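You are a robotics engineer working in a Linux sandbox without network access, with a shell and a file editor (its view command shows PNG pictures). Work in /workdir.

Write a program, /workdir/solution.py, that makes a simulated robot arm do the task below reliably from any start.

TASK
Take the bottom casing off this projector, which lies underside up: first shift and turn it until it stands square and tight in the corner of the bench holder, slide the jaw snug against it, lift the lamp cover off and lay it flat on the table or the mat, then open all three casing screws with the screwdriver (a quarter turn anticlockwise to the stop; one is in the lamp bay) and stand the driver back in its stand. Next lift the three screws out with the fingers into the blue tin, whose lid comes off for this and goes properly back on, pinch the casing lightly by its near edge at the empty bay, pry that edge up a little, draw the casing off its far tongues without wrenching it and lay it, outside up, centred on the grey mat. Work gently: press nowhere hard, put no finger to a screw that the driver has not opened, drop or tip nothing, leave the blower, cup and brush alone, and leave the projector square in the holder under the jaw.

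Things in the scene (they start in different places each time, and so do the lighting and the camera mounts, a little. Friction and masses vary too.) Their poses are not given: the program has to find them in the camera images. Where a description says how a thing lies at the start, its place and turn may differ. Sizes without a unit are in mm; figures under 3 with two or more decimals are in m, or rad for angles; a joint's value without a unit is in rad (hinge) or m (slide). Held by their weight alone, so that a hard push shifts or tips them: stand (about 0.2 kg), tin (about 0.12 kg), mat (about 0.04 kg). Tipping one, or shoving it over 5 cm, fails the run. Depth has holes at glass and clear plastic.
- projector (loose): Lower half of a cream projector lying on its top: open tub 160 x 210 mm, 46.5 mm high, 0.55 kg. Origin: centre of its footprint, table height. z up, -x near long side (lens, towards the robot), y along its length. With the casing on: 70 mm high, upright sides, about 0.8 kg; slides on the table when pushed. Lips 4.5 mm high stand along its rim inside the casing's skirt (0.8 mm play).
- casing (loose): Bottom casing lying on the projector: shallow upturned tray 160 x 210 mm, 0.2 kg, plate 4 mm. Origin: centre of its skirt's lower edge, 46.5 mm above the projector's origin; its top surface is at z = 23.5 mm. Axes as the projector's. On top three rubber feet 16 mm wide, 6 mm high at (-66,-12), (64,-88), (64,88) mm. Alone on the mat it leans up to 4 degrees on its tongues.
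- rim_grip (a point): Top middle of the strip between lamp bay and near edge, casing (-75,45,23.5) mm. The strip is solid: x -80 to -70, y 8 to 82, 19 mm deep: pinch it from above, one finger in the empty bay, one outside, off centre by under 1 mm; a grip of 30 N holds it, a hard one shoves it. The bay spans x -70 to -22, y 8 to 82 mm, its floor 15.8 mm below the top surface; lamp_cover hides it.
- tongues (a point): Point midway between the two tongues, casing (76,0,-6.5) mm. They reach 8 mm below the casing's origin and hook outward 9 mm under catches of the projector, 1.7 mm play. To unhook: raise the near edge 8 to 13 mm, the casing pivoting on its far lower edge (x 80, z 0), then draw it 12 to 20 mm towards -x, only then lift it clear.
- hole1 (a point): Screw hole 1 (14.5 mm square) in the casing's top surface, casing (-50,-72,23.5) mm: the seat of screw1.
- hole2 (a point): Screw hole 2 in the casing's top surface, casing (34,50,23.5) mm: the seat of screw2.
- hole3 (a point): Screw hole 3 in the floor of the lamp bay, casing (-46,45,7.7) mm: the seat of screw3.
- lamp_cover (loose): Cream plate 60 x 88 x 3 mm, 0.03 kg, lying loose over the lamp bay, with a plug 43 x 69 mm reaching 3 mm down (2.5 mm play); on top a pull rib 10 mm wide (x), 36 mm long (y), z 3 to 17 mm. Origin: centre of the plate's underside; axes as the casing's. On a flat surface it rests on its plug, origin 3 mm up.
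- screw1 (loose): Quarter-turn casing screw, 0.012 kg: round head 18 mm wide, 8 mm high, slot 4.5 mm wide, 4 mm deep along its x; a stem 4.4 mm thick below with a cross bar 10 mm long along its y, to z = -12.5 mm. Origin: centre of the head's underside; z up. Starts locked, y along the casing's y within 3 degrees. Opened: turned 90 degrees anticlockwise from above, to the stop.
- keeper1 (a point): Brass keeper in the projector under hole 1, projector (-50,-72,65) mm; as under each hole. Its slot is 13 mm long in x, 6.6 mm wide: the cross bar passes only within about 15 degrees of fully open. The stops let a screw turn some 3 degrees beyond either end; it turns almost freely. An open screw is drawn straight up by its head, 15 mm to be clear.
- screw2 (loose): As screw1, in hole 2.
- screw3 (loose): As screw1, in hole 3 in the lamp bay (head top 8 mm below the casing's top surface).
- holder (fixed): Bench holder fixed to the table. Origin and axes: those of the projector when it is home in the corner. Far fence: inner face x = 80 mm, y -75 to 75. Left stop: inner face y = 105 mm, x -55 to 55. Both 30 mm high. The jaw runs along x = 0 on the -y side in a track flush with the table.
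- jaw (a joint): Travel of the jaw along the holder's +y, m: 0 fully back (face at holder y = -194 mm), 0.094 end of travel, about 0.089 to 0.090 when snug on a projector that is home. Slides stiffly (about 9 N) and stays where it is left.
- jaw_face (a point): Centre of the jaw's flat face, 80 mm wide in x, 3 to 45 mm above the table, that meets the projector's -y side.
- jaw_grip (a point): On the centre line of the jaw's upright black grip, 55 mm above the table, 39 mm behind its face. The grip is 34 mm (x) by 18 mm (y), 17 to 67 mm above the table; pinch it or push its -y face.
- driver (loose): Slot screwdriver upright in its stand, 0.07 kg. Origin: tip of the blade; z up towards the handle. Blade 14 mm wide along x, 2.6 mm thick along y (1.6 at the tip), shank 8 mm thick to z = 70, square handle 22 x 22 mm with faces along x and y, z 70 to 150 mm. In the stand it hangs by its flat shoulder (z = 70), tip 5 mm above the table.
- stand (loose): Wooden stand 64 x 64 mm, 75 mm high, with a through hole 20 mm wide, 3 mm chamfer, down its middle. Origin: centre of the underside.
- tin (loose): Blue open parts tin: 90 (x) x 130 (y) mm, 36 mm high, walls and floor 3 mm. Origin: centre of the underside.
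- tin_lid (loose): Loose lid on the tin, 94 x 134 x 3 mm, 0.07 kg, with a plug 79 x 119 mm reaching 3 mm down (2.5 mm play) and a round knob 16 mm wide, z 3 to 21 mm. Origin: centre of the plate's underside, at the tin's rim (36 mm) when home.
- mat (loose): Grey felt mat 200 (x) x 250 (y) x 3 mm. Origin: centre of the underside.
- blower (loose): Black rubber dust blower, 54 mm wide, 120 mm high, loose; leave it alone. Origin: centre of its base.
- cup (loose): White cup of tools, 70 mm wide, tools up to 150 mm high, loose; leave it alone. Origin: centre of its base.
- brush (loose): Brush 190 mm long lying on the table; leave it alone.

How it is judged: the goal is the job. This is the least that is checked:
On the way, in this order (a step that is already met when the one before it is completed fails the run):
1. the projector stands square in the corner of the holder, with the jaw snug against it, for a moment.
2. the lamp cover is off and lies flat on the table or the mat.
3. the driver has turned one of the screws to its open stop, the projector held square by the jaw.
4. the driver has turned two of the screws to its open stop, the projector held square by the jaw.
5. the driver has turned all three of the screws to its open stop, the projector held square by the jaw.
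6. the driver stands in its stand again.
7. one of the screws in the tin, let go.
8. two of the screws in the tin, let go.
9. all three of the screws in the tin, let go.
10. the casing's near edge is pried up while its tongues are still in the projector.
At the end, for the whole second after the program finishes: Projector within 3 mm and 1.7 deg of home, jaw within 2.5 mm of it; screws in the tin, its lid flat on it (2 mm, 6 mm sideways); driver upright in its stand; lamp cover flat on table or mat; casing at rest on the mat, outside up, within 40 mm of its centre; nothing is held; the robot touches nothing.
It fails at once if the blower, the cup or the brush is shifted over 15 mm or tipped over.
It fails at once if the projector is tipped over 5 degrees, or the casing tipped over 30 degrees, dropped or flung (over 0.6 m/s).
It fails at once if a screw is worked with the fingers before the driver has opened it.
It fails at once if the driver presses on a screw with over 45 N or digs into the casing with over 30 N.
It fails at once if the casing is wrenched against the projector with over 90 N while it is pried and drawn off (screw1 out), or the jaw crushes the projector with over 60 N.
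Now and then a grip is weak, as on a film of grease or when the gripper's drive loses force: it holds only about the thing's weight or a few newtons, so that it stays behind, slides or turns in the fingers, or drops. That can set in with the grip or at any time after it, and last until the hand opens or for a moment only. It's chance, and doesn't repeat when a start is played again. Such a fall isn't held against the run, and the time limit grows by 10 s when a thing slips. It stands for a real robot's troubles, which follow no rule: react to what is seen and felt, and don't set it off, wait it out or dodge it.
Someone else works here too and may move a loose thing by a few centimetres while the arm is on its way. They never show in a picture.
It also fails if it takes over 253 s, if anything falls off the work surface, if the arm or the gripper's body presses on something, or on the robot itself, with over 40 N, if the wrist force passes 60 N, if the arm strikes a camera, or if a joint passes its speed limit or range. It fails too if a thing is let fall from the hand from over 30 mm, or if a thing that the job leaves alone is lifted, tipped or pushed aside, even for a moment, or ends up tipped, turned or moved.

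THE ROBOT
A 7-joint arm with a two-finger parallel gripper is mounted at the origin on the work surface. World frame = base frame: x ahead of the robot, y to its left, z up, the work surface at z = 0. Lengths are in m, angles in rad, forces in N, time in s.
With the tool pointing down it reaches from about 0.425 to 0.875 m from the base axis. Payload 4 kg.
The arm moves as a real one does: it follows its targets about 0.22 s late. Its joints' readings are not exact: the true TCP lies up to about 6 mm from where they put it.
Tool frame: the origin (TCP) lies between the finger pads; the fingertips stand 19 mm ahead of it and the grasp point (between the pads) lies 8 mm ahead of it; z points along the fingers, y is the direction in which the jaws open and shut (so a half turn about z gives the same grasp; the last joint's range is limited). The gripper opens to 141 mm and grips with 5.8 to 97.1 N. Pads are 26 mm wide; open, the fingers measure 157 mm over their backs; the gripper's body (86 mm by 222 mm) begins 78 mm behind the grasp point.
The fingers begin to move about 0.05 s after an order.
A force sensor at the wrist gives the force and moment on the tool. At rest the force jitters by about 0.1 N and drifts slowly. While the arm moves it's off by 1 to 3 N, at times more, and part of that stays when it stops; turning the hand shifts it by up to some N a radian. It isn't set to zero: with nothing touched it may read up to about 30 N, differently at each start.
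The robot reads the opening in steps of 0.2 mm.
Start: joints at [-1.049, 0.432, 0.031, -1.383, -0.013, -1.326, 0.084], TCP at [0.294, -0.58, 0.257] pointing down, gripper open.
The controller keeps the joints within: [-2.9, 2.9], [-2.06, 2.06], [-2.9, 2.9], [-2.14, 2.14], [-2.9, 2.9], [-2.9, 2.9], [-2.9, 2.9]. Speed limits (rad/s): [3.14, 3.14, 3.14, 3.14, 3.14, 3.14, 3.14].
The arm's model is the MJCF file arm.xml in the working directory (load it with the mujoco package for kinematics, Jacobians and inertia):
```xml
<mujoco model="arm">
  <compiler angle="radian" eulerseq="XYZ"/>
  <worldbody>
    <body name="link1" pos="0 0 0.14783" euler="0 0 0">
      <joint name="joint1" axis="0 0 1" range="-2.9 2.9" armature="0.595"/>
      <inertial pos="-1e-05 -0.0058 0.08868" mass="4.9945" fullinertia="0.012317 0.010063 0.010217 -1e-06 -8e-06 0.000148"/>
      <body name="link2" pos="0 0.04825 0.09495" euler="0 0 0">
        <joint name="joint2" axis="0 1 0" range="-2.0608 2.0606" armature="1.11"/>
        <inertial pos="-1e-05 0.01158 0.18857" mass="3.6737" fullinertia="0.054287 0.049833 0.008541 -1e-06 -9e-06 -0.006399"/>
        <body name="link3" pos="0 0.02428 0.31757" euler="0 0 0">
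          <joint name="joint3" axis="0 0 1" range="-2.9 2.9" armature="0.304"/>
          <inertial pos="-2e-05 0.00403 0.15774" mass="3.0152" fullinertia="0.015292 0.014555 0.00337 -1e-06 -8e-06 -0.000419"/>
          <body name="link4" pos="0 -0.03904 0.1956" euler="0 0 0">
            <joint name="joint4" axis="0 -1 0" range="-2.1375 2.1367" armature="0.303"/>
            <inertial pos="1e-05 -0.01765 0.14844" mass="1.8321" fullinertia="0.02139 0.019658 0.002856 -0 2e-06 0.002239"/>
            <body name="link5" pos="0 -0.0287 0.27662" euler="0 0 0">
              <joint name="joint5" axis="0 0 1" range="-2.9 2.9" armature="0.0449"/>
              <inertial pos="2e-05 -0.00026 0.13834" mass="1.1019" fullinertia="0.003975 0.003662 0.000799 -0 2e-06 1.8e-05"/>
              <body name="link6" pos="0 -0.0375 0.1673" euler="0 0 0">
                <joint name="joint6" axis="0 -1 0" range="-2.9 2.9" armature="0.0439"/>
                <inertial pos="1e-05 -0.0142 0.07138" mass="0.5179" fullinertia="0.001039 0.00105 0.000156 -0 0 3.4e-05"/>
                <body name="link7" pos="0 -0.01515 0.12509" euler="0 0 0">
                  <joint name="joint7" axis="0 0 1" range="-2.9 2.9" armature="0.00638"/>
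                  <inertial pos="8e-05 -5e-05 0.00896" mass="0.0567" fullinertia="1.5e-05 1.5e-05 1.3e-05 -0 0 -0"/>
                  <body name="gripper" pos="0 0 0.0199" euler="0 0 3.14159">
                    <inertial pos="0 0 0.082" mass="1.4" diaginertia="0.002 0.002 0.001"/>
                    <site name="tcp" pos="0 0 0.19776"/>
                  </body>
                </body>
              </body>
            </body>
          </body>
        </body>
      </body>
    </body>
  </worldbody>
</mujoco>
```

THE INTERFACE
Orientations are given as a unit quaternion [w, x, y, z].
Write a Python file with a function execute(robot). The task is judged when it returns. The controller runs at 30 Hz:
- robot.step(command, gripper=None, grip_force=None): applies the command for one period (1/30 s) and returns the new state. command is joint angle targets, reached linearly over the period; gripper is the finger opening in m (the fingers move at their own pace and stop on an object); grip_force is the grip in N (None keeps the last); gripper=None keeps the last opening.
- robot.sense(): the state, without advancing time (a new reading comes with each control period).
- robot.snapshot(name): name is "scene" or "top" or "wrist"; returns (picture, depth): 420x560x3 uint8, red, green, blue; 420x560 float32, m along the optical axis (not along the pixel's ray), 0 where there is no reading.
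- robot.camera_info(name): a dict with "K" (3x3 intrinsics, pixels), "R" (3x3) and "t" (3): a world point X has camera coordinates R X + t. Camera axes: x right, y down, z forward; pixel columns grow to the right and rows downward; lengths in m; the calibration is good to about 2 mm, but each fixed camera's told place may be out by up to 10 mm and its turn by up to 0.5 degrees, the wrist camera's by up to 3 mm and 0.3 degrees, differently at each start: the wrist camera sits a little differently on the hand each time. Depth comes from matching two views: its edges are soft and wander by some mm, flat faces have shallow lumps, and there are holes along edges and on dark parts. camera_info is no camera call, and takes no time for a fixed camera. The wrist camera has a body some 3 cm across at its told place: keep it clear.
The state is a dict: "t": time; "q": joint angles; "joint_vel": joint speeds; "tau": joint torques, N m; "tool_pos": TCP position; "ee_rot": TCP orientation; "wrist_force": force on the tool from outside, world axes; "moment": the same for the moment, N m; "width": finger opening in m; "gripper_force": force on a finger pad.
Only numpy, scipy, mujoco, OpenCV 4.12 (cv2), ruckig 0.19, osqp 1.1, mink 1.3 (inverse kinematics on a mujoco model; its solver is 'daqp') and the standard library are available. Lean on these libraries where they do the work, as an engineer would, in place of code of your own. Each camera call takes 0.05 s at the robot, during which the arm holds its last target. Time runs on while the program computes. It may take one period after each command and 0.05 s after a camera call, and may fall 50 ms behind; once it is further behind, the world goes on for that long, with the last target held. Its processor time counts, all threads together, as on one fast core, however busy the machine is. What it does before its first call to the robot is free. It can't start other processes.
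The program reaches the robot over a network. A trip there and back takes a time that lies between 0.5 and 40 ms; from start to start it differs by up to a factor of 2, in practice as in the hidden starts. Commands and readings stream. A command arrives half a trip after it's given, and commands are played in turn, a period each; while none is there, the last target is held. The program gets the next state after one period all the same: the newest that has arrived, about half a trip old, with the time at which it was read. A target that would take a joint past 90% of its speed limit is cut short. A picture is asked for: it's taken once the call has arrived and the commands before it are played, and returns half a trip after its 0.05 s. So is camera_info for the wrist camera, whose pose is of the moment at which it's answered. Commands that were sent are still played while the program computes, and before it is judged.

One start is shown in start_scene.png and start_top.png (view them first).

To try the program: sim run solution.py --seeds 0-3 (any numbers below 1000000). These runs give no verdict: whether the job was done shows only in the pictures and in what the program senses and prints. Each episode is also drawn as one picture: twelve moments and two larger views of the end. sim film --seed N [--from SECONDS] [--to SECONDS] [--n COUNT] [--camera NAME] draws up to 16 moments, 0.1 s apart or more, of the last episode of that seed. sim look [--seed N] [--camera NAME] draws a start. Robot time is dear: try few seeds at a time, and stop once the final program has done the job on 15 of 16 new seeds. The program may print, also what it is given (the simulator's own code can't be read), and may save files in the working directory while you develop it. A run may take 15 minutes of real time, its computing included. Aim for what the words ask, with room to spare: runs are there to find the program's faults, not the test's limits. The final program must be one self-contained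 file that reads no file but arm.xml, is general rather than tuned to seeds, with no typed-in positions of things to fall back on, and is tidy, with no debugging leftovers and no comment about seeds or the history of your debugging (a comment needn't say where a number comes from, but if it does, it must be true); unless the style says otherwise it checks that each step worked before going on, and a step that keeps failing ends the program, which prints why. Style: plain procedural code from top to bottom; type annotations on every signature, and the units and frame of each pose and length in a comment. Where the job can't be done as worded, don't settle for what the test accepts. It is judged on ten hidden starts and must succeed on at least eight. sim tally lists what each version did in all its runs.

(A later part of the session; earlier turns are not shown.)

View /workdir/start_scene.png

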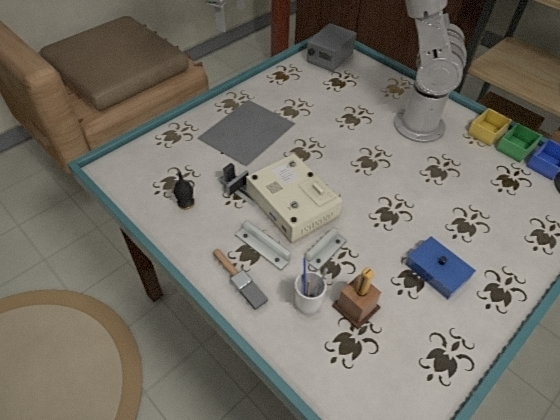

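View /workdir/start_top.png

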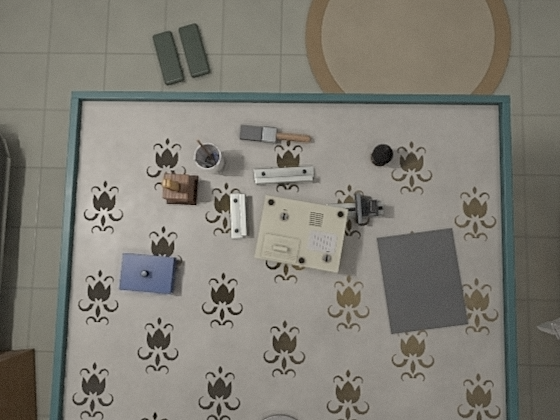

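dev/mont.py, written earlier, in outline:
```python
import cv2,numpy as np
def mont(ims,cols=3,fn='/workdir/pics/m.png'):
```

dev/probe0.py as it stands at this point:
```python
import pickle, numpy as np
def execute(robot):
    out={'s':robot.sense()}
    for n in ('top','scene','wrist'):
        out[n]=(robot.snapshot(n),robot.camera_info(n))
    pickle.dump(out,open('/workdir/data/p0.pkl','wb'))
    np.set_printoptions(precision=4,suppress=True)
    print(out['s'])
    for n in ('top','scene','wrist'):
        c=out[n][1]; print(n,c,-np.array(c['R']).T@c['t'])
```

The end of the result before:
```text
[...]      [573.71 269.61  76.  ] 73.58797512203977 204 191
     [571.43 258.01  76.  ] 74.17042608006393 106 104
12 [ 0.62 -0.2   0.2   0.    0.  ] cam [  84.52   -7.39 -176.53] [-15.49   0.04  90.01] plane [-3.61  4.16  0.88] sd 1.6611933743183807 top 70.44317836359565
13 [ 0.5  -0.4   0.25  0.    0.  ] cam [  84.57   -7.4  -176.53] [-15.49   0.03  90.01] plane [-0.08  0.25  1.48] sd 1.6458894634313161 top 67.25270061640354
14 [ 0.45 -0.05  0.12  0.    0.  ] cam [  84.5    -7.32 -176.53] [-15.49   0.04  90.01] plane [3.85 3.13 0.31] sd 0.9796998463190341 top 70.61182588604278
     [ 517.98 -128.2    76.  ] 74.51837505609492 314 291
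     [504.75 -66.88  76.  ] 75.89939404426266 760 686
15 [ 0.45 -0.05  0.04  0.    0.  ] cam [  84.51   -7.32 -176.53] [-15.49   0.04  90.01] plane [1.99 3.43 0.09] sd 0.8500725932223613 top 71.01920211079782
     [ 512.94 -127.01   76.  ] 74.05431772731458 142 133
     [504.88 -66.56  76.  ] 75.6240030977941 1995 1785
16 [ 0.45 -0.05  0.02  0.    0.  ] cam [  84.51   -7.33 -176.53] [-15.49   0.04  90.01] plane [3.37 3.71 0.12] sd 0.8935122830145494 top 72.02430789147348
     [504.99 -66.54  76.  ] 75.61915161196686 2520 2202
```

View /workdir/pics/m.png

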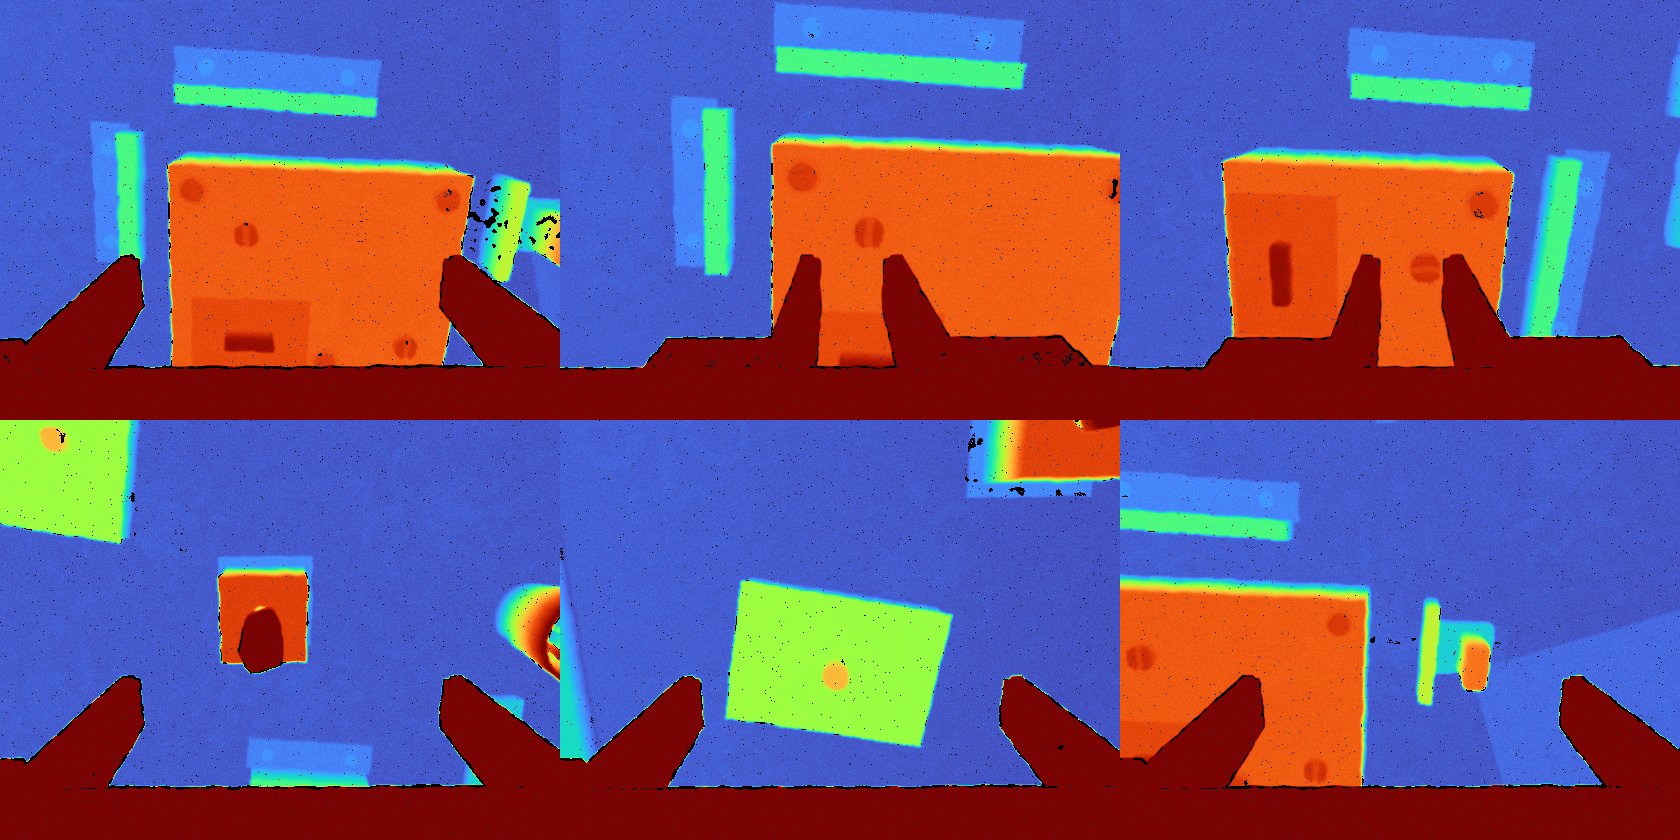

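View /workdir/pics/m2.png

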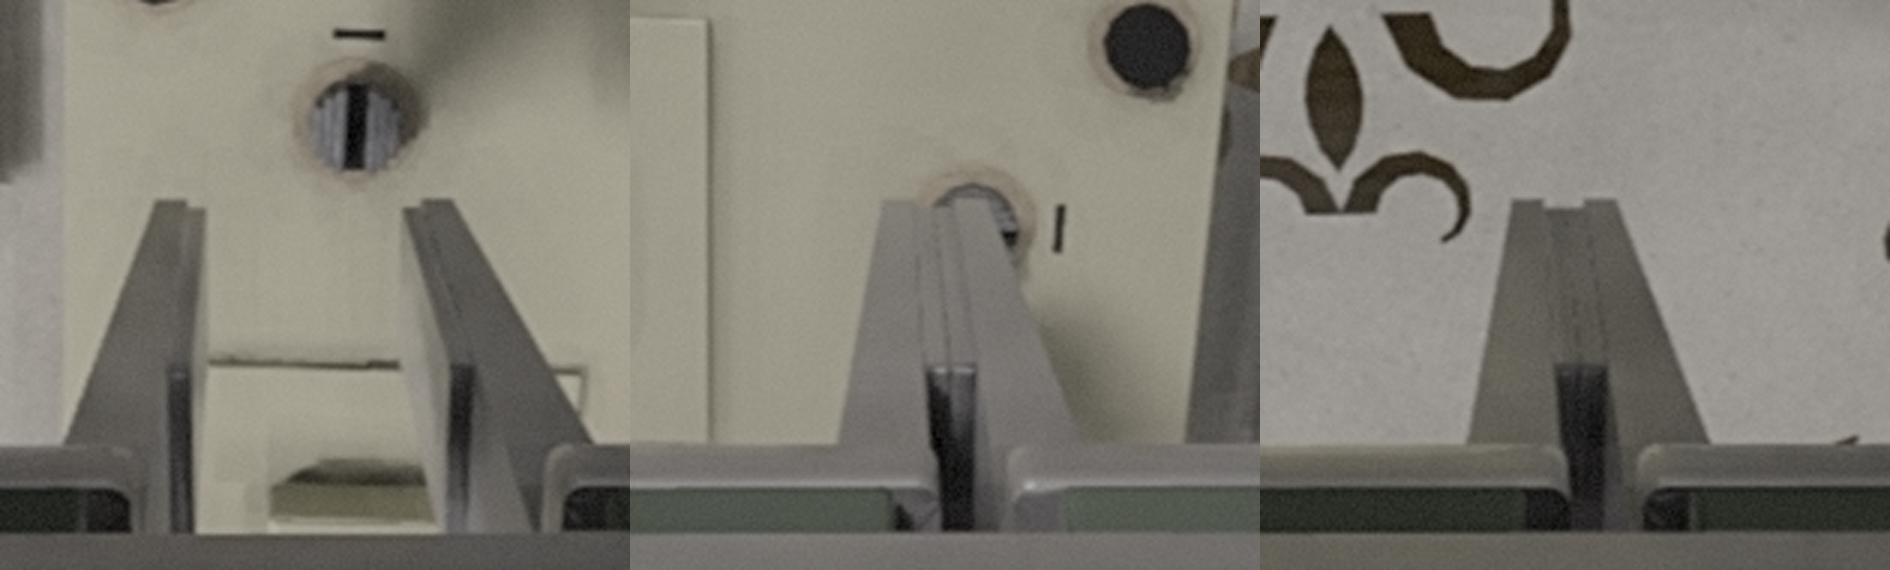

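```bash
cd /workdir/dev; cat > a3.py <<'E'
import pickle,mujoco;from mont import *
from scipy.spatial.transform import Rotation as Ro
from scipy.optimize import least_squares
np.set_printoptions(precision=2,suppress=True,linewidth=160)
l,S=pickle.load(open('../data/p1.pkl','rb'))
v,u=np.mgrid[:420,:560]
m=mujoco.MjModel.from_xml_path('../arm.xml');d=mujoco.MjData(m)
def fk(q): d.qpos[:]=q;mujoco.mj_kinematics(m,d);return d.site_xpos[0].copy(),d.site_xmat[0].reshape(3,3).copy()
F=np.array([[-66,-12],[64,-88],[64,88]])/1e3;ref=np.array([[507,-68],[632,-149],[640,24]])/1e3
obs=[];tab=[]
for k,x in enumerate(S[2:],2):
    c=x['c'];K=c['K'];s=x['s'];dp=x['dp'];p,Rt=fk(s['q']);C=-c['R'].T@c['t']
    if k==2: M0=(Rt.T@(C-p),Rt.T@c['R'].T)
    ray=np.stack([(u-K[0,2])/K[0,0],(v-K[1,2])/K[1,1],np.ones_like(dp)],-1)@c['R'];W=C+ray*dp[...,None]
    T=(W-p)@Rt
    if k==4:
        for z in np.arange(-0.1,0.022,0.005):
            mm=(dp>0)&(abs(T[...,2]-z)<0.001)&(T[...,1]>0)
            if mm.sum()>5: print('z',round(z*1e3),'x',np.percentile(T[mm][:,0],[2,50,98])*1e3,'y',np.percentile(T[mm][:,1],[2,50,98])*1e3,mm.sum())
    if k in(3,6):
        n,lab,st,ce=cv2.connectedComponentsWithStats(cv2.morphologyEx(((abs(W[...,2]-0.031)<0.004)&(dp>0)).astype(np.uint8),cv2.MORPH_OPEN,np.ones((3,3))))
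        for i in range(1,n):
            if st[i,4]>500: print('bar',cv2.minAreaRect((W[lab==i][:,:2]*1e3).astype(np.float32)),np.median(W[lab==i][:,2]))
    g=cv2.cvtColor(x['im'],cv2.COLOR_RGB2GRAY)
    mm=(dp>0)&(abs(W[...,2])<0.002);mm=cv2.erode(mm.astype(np.uint8),np.ones((5,5)))>0
    if k!=13 and k!=12:
      for i in np.random.choice(np.flatnonzero(mm),40): tab.append((s['q'],u.flat[i],v.flat[i],dp.flat[i]))
    n,lab,st,ce=cv2.connectedComponentsWithStats(cv2.morphologyEx((g<70).astype(np.uint8),cv2.MORPH_OPEN,np.ones((5,5))))
    for i in range(1,n):
        mm=lab==i;dd=mm&(dp>0)
        if st[i,4]<100 or dd.sum()<5: continue
        if abs(np.median(W[dd][:,2])-0.076)<0.0015:
            r=ray[mm].mean(0);P=(C+r*(0.076-C[2])/r[2]);j=np.argmin(np.linalg.norm(ref-P[:2],axis=1))
            if np.linalg.norm(ref[j]-P[:2])<0.004: obs.append((s['q'],j,ce[i],k))
def res(x,use):
    x=x*use
    def cam(q):
        p,R=fk(q+x[:7]*0.003);return p+R@(M0[0]+x[7:10]*0.002),R@M0[1]@Ro.from_rotvec(x[10:13]*0.003).as_matrix()
    def und(uu,vv):
        a=np.array([uu-K[0,2],vv-K[1,2]])/K[0,0]*(1+0.01*x[13]);return np.r_[a*(1+0.03*x[14]*(a@a)),1]
    r=[]
    for q,j,ce,k in obs:
        C,R=cam(q);rr=R@und(*ce);P=C+rr*(0.076-C[2])/rr[2]
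        a=-0.04+x[17]*0.1;r+=list((P[:2]-(np.array([0.572,-0.06])+x[15:17]*0.1+np.array([[np.cos(a),-np.sin(a)],[np.sin(a),np.cos(a)]])@F[j]))/0.0002)
    for q,uu,vv,z in tab:
        C,R=cam(q);r.append((C+R@und(uu,vv)*z*(1+0.005*x[18]))[2]/0.001)
    return np.r_[r,x]
for name,off in(('all',[]),('nok1',[14]),('nof',[13]),('nojoint',range(7))):
    use=np.ones(19);use[list(off)]=0
    r=least_squares(res,np.zeros(19),args=(use,));print(name,r.cost,r.x,'feet rms mm',r.fun[:2*len(obs)].std()*0.2)
E
python a3.py
```

```text
bar ((697.1788330078125, -32.33734130859375), (149.4925994873047, 13.916600227355957), 85.883056640625) 0.030219912566899598
bar ((623.586669921875, 84.4708480834961), (15.535812377929688, 98.63116455078125), 86.16889953613281) 0.030382253975523077
z -100 x [24.15 24.98 25.83] y [ 1.03 23.9  48.04] 1623
z -95 x [24.21 24.99 25.79] y [ 1.02 25.96 50.62] 1448
z -90 x [24.18 24.94 25.67] y [ 1.23 28.62 53.13] 1252
z -85 x [22.07 23.09 23.69] y [ 7.   34.25 53.01] 227
z -80 x [19.45 22.46 23.18] y [17.45 33.76 50.98] 598
z -75 x [17.48 22.36 23.12] y [17.74 32.9  50.99] 595
z -70 x [12.3  21.03 21.68] y [13.64 30.64 64.72] 95
z -65 x [ 8.62 11.28 18.67] y [12.87 18.76 67.68] 66
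z -60 x [ 6.56 11.28 15.97] y [17.66 19.22 48.36] 78
z -55 x [ 2.57 10.99 13.13] y [17.65 18.91 39.86] 88
z -50 x [-0.65 10.92 11.7 ] y [17.48 20.37 56.29] 146
z -45 x [-4.3  10.86 11.81] y [16.59 19.39 33.82] 135
z -40 x [-7.47 10.74 11.77] y [15.91 18.42 39.63] 125
z -35 x [-10.26   1.09  11.54] y [14.9  16.76 25.46] 411
z -30 x [-10.4   10.17  11.61] y [14.62 17.14 31.43] 130
z -25 x [-12.36  10.3   11.19] y [14.61 17.14 27.34] 115
z -20 x [-16.74  10.28  11.22] y [14.55 17.15 31.47] 103
z -15 x [-15.3   10.15  11.45] y [14.44 16.71 41.5 ] 113
z -10 x [-16.68   8.99  11.49] y [14.39 15.74 39.67] 95
z -5 x [-16.42  10.13  11.48] y [14.49 16.63 39.74] 82
z 0 x [-13.4   10.24  11.56] y [14.41 16.84 25.44] 72
z 5 x [-18.57  10.72  11.94] y [14.44 16.62 29.62] 74
z 10 x [-27.27  10.78  12.16] y [12.68 17.16 43.45] 44
z 15 x [-44.28  10.17  11.82] y [12.69 18.35 99.32] 35
z 20 x [-48.12 -10.9   10.33] y [  4.15  17.62 107.45] 14
bar ((620.270751953125, 82.9339370727539), (13.473258972167969, 109.4998779296875), 86.12096405029297) 0.029947985225923235
bar ((700.110107421875, -21.337493896484375), (124.76436614990234, 16.17120933532715), 86.3168716430664) 0.02990936912495651
all 166.60782886236098 [ 0.01 -0.13 -1.65  0.85  0.77 -1.69  2.17  0.31  0.2   0.09  0.81  0.41  2.34  0.83 -0.05 -0.   -0.02 -0.21  0.6 ] feet rms mm 0.2273514930820363
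nok1 166.6218009298666 [ 0.01 -0.12 -1.64  0.87  0.76 -1.7   2.18  0.3   0.2   0.1   0.82  0.41  2.35  0.82 31.48 -0.   -0.02 -0.21  0.6 ] feet rms mm 0.2264071010768896
nof 186.147102020178 [  0.01  -0.12  -1.53   1.36   0.64  -2.12   2.32   0.34   0.22  -0.02   0.9    0.38   2.48 -15.09   1.2   -0.    -0.02  -0.22   1.03] feet rms mm 0.25032425849757145
nojoint 207.55033785488584 [  0.     0.7   -5.99 -14.86  -0.67   0.13   0.38   0.66   0.71  -0.29  -0.1   -0.73   5.09   1.08  -0.53   0.01  -0.    -0.18   0.39] feet rms mm 0.3045589883740402
```

```bash
cd /workdir; cat > dev/probe0.py <<'E'
import pickle, numpy as np, time
def execute(robot):
    out={'s':robot.sense()}
    for n in ('top',):
        out[n]=(robot.snapshot(n),robot.camera_info(n))
    pickle.dump(out,open(f'/workdir/data/top_{time.time_ns()}.pkl','wb'))
E
sim run dev/probe0.py --seeds 0-23 | tail -3; cd dev; cat > a4.py <<'E'
import pickle,glob;from mont import *
np.set_printoptions(precision=3,suppress=True,linewidth=160)
v,u=np.mgrid[:420,:560];ims=[]
for f in sorted(glob.glob('../data/top_*.pkl')):
    o=pickle.load(open(f,'rb'));(im,dp),c=o['top'];K=c['K'];C=-c['R'].T@c['t']
    ray=np.stack([(u-K[0,2])/K[0,0],(v-K[1,2])/K[1,1],np.ones_like(dp)],-1)@c['R'];W=C+ray*dp[...,None]
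    z0=np.median(W[...,2][abs(W[...,2])<0.02])
    n,lab,st,ce=cv2.connectedComponentsWithStats(((abs(W[...,2]-z0-0.073)<0.015)&(dp>0)).astype(np.uint8))
    i=1+np.argmax(st[1:,4]);P=W[lab==i][:,:2].astype(np.float32);r=cv2.minAreaRect(P)
    print(round(z0,4),np.array(r[0]),np.array(r[1]),round((r[2]+45)%90-45,1),'near',round(r[0][0]-0.08,3))
    ims.append(cv2.resize(im[80:370,50:520,::-1],None,fx=0.95,fy=0.95))
mont(ims,4)
E
python a4.py
```

View /workdir/pics/m.png

```text
seed 23: ran (1.37 s)
  peaks (forces smoothed over 0.04 s; joint_speed as a share of its limit): {'wrist_N': 0.04, 'joint_speed': 0.0}
24 run
0.0039 [ 0.579 -0.064] [0.211 0.16 ] -4.0 near 0.499
0.0062 [ 0.566 -0.05 ] [0.158 0.212] 7.4 near 0.486
-0.0066 [ 0.58  -0.034] [0.159 0.211] 6.3 near 0.5
0.0049 [ 0.497 -0.014] [0.21  0.161] -11.0 near 0.417
-0.0036 [ 0.593 -0.038] [0.161 0.208] 6.7 near 0.513
-0.0055 [ 0.564 -0.081] [0.209 0.163] -17.2 near 0.484
0.0007 [ 0.566 -0.023] [0.161 0.209] 3.8 near 0.486
-0.0032 [ 0.553 -0.079] [0.161 0.211] 6.5 near 0.473
0.0006 [ 0.594 -0.016] [0.211 0.16 ] -13.0 near 0.514
0.0054 [ 0.54  -0.088] [0.21  0.159] -10.2 near 0.46
0.0018 [ 0.513 -0.027] [0.16 0.21] 9.6 near 0.433
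-0.0031 [0.581 0.008] [0.208 0.159] -5.5 near 0.501
-0.0033 [0.524 0.011] [0.161 0.21 ] 8.9 near 0.444
0.0025 [0.525 0.033] [0.161 0.212] 11.0 near 0.445
0.004 [0.521 0.005] [0.159 0.208] 2.9 near 0.441
0.0016 [ 0.5   -0.044] [0.212 0.157] -5.6 near 0.42
0.0002 [ 0.525 -0.002] [0.211 0.16 ] -16.1 near 0.445
-0.0032 [ 0.558 -0.003] [0.161 0.211] 7.0 near 0.478
-0.0048 [ 0.571 -0.016] [0.208 0.16 ] -5.3 near 0.491
-0.0091 [0.501 0.005] [0.21  0.159] -10.4 near 0.421
0.011 [ 0.57  -0.053] [0.159 0.209] 6.9 near 0.49
0.0072 [ 0.595 -0.085] [0.158 0.211] 10.2 near 0.515
0.0035 [ 0.57  -0.022] [0.209 0.162] -13.2 near 0.49
0.0012 [ 0.597 -0.052] [0.162 0.211] 2.2 near 0.517
```

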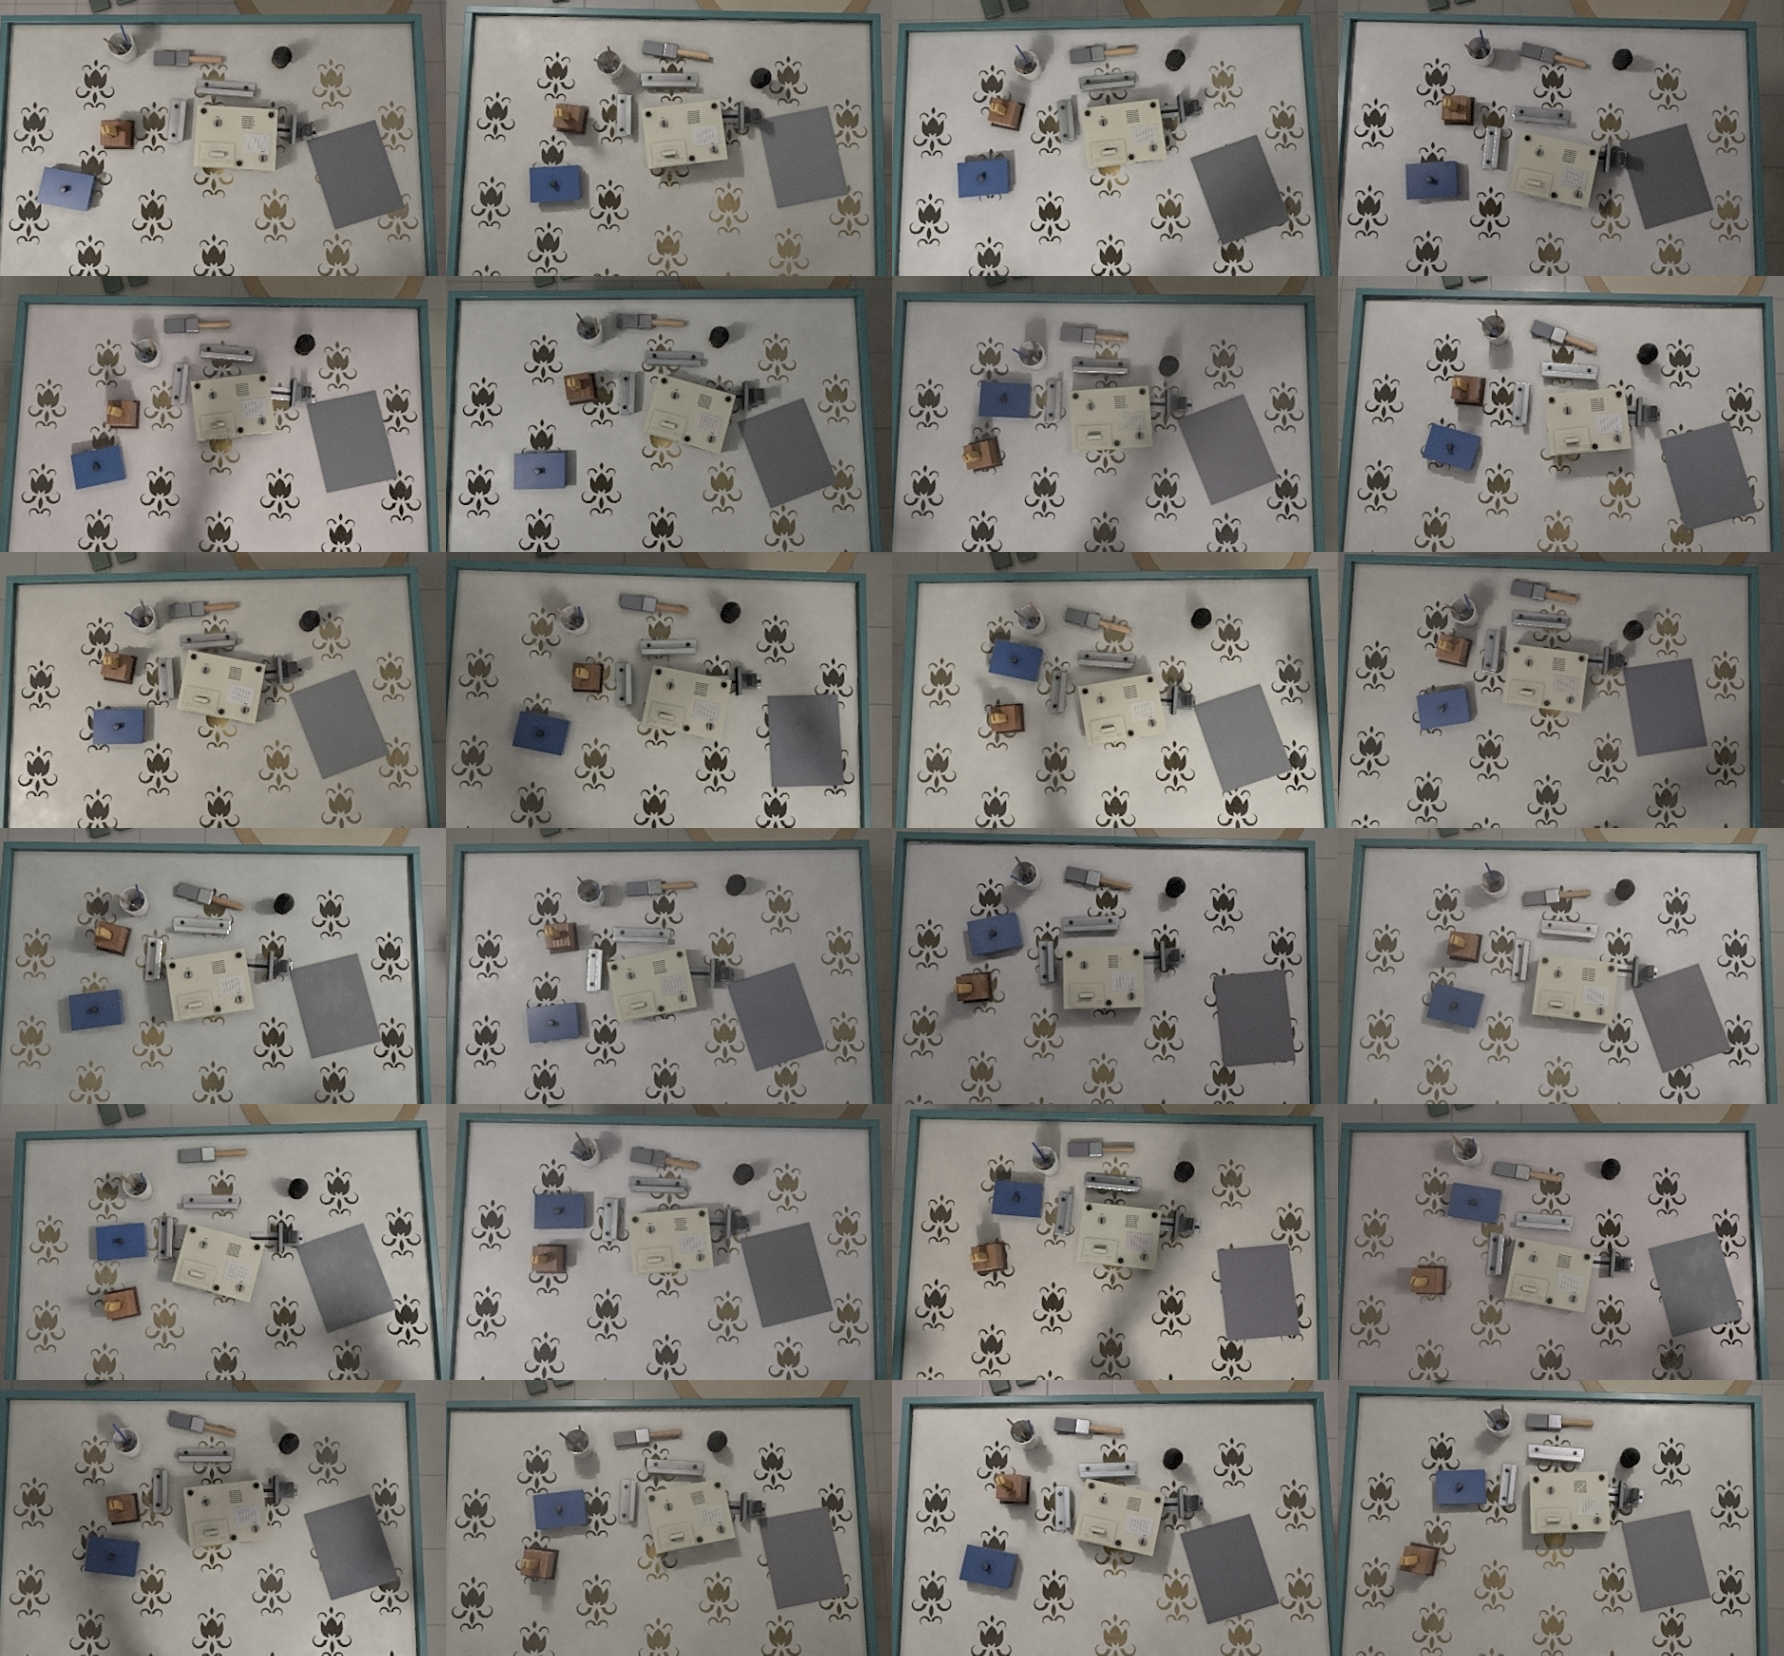

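```bash
cd /workdir/dev; cat > a5.py <<'E'
import mujoco,numpy as np,pickle,glob
m=mujoco.MjModel.from_xml_path('../arm.xml');d=mujoco.MjData(m)
for q4 in(-2.05,-2.1,-2.13):
  for q2 in (0.2,0.3,0.4,0.5,0.6,0.7):
    q=np.array([0,q2,0,q4,0,0,0]);q[5]=-(np.pi-q2+q4);d.qpos[:]=q;mujoco.mj_kinematics(m,d)
    print(q4,q2,d.site_xpos[0].round(3),d.site_xmat[0][8].round(3),np.linalg.norm(d.xpos[m.body('link6').id][[0,2]]-[0,0.24278]).round(4))
v,u=np.mgrid[:420,:560];from mont import *;ims=[]
for f in sorted(glob.glob('../data/top_*.pkl'))[5:11]:
    o=pickle.load(open(f,'rb'));(im,dp),c=o['top'];K=c['K'];C=-c['R'].T@c['t'];dp=cv2.medianBlur(dp,3)
    ray=np.stack([(u-K[0,2])/K[0,0],(v-K[1,2])/K[1,1],np.ones_like(dp)],-1)@c['R'];W=C+ray*dp[...,None]
    z0=np.median(W[...,2][abs(W[...,2])<0.02])
    h=cv2.applyColorMap((np.clip((W[...,2]-z0)/0.16,0,1)*255).astype(np.uint8),cv2.COLORMAP_TURBO);h[dp==0]=0
    ims.append(cv2.resize(h[90:350,80:500],None,fx=1.4,fy=1.4))
mont(ims)
E
python a5.py
```

View /workdir/pics/m.png

```text
-2.05 0.2 [ 0.447 -0.048  0.124] -1.0 0.5003
-2.05 0.3 [ 0.467 -0.048  0.078] -1.0 0.5003
-2.05 0.4 [ 0.483 -0.048  0.031] -1.0 0.5003
-2.05 0.5 [ 0.494 -0.048 -0.018] -1.0 0.5003
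-2.05 0.6 [ 0.499 -0.048 -0.068] -1.0 0.5003
-2.05 0.7 [ 0.5   -0.048 -0.118] -1.0 0.5003
-2.1 0.2 [ 0.433 -0.048  0.107] -1.0 0.48
-2.1 0.3 [ 0.452 -0.048  0.063] -1.0 0.48
-2.1 0.4 [ 0.466 -0.048  0.017] -1.0 0.48
-2.1 0.5 [ 0.475 -0.048 -0.03 ] -1.0 0.48
-2.1 0.6 [ 0.479 -0.048 -0.078] -1.0 0.48
-2.1 0.7 [ 0.479 -0.048 -0.126] -1.0 0.48
-2.13 0.2 [ 0.424 -0.048  0.097] -1.0 0.4677
-2.13 0.3 [ 0.442 -0.048  0.054] -1.0 0.4677
-2.13 0.4 [ 0.455 -0.048  0.009] -1.0 0.4677
-2.13 0.5 [ 0.463 -0.048 -0.037] -1.0 0.4677
-2.13 0.6 [ 0.467 -0.048 -0.083] -1.0 0.4677
-2.13 0.7 [ 0.467 -0.048 -0.13 ] -1.0 0.4677
```

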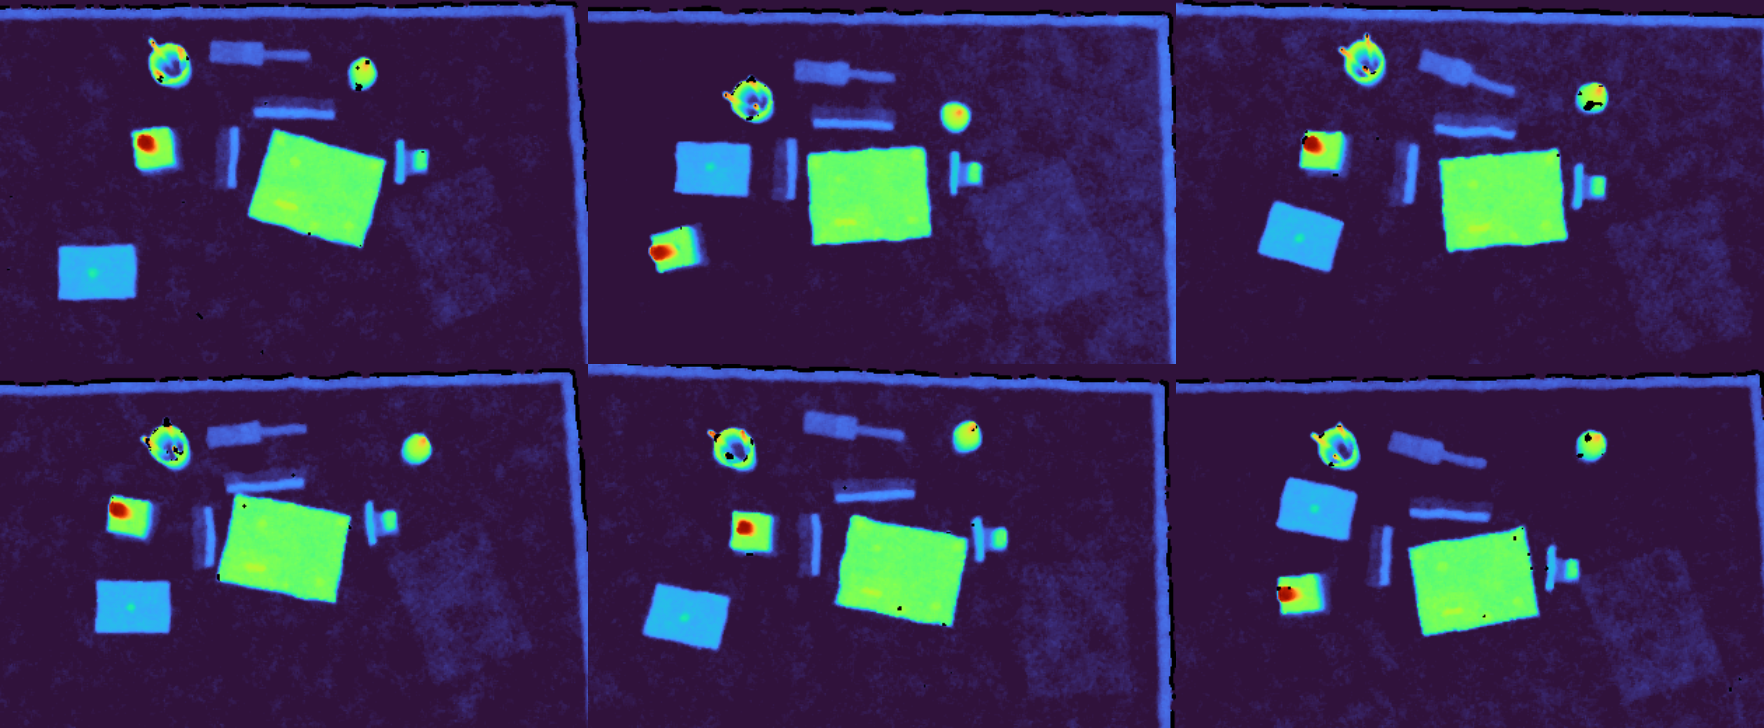

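```bash
cd /workdir/dev; python -c "
import pickle;from mont import *
l,S=pickle.load(open('../data/p1.pkl','rb'))
def c(k,u,v,r=36): return cv2.resize(cv2.convertScaleAbs(S[k]['im'][v-r:v+r,u-r:u+r,::-1],alpha=1.4),(360,360),interpolation=cv2.INTER_CUBIC)
mont([c(5,216,286),c(5,463,122),c(3,447,200),c(3,324,358),c(7,133,352),c(4,311,230),c(5,270,228),c(14,450,125),c(9,261,222,45),c(10,276,255,45)],5)"
```

View /workdir/pics/m.png

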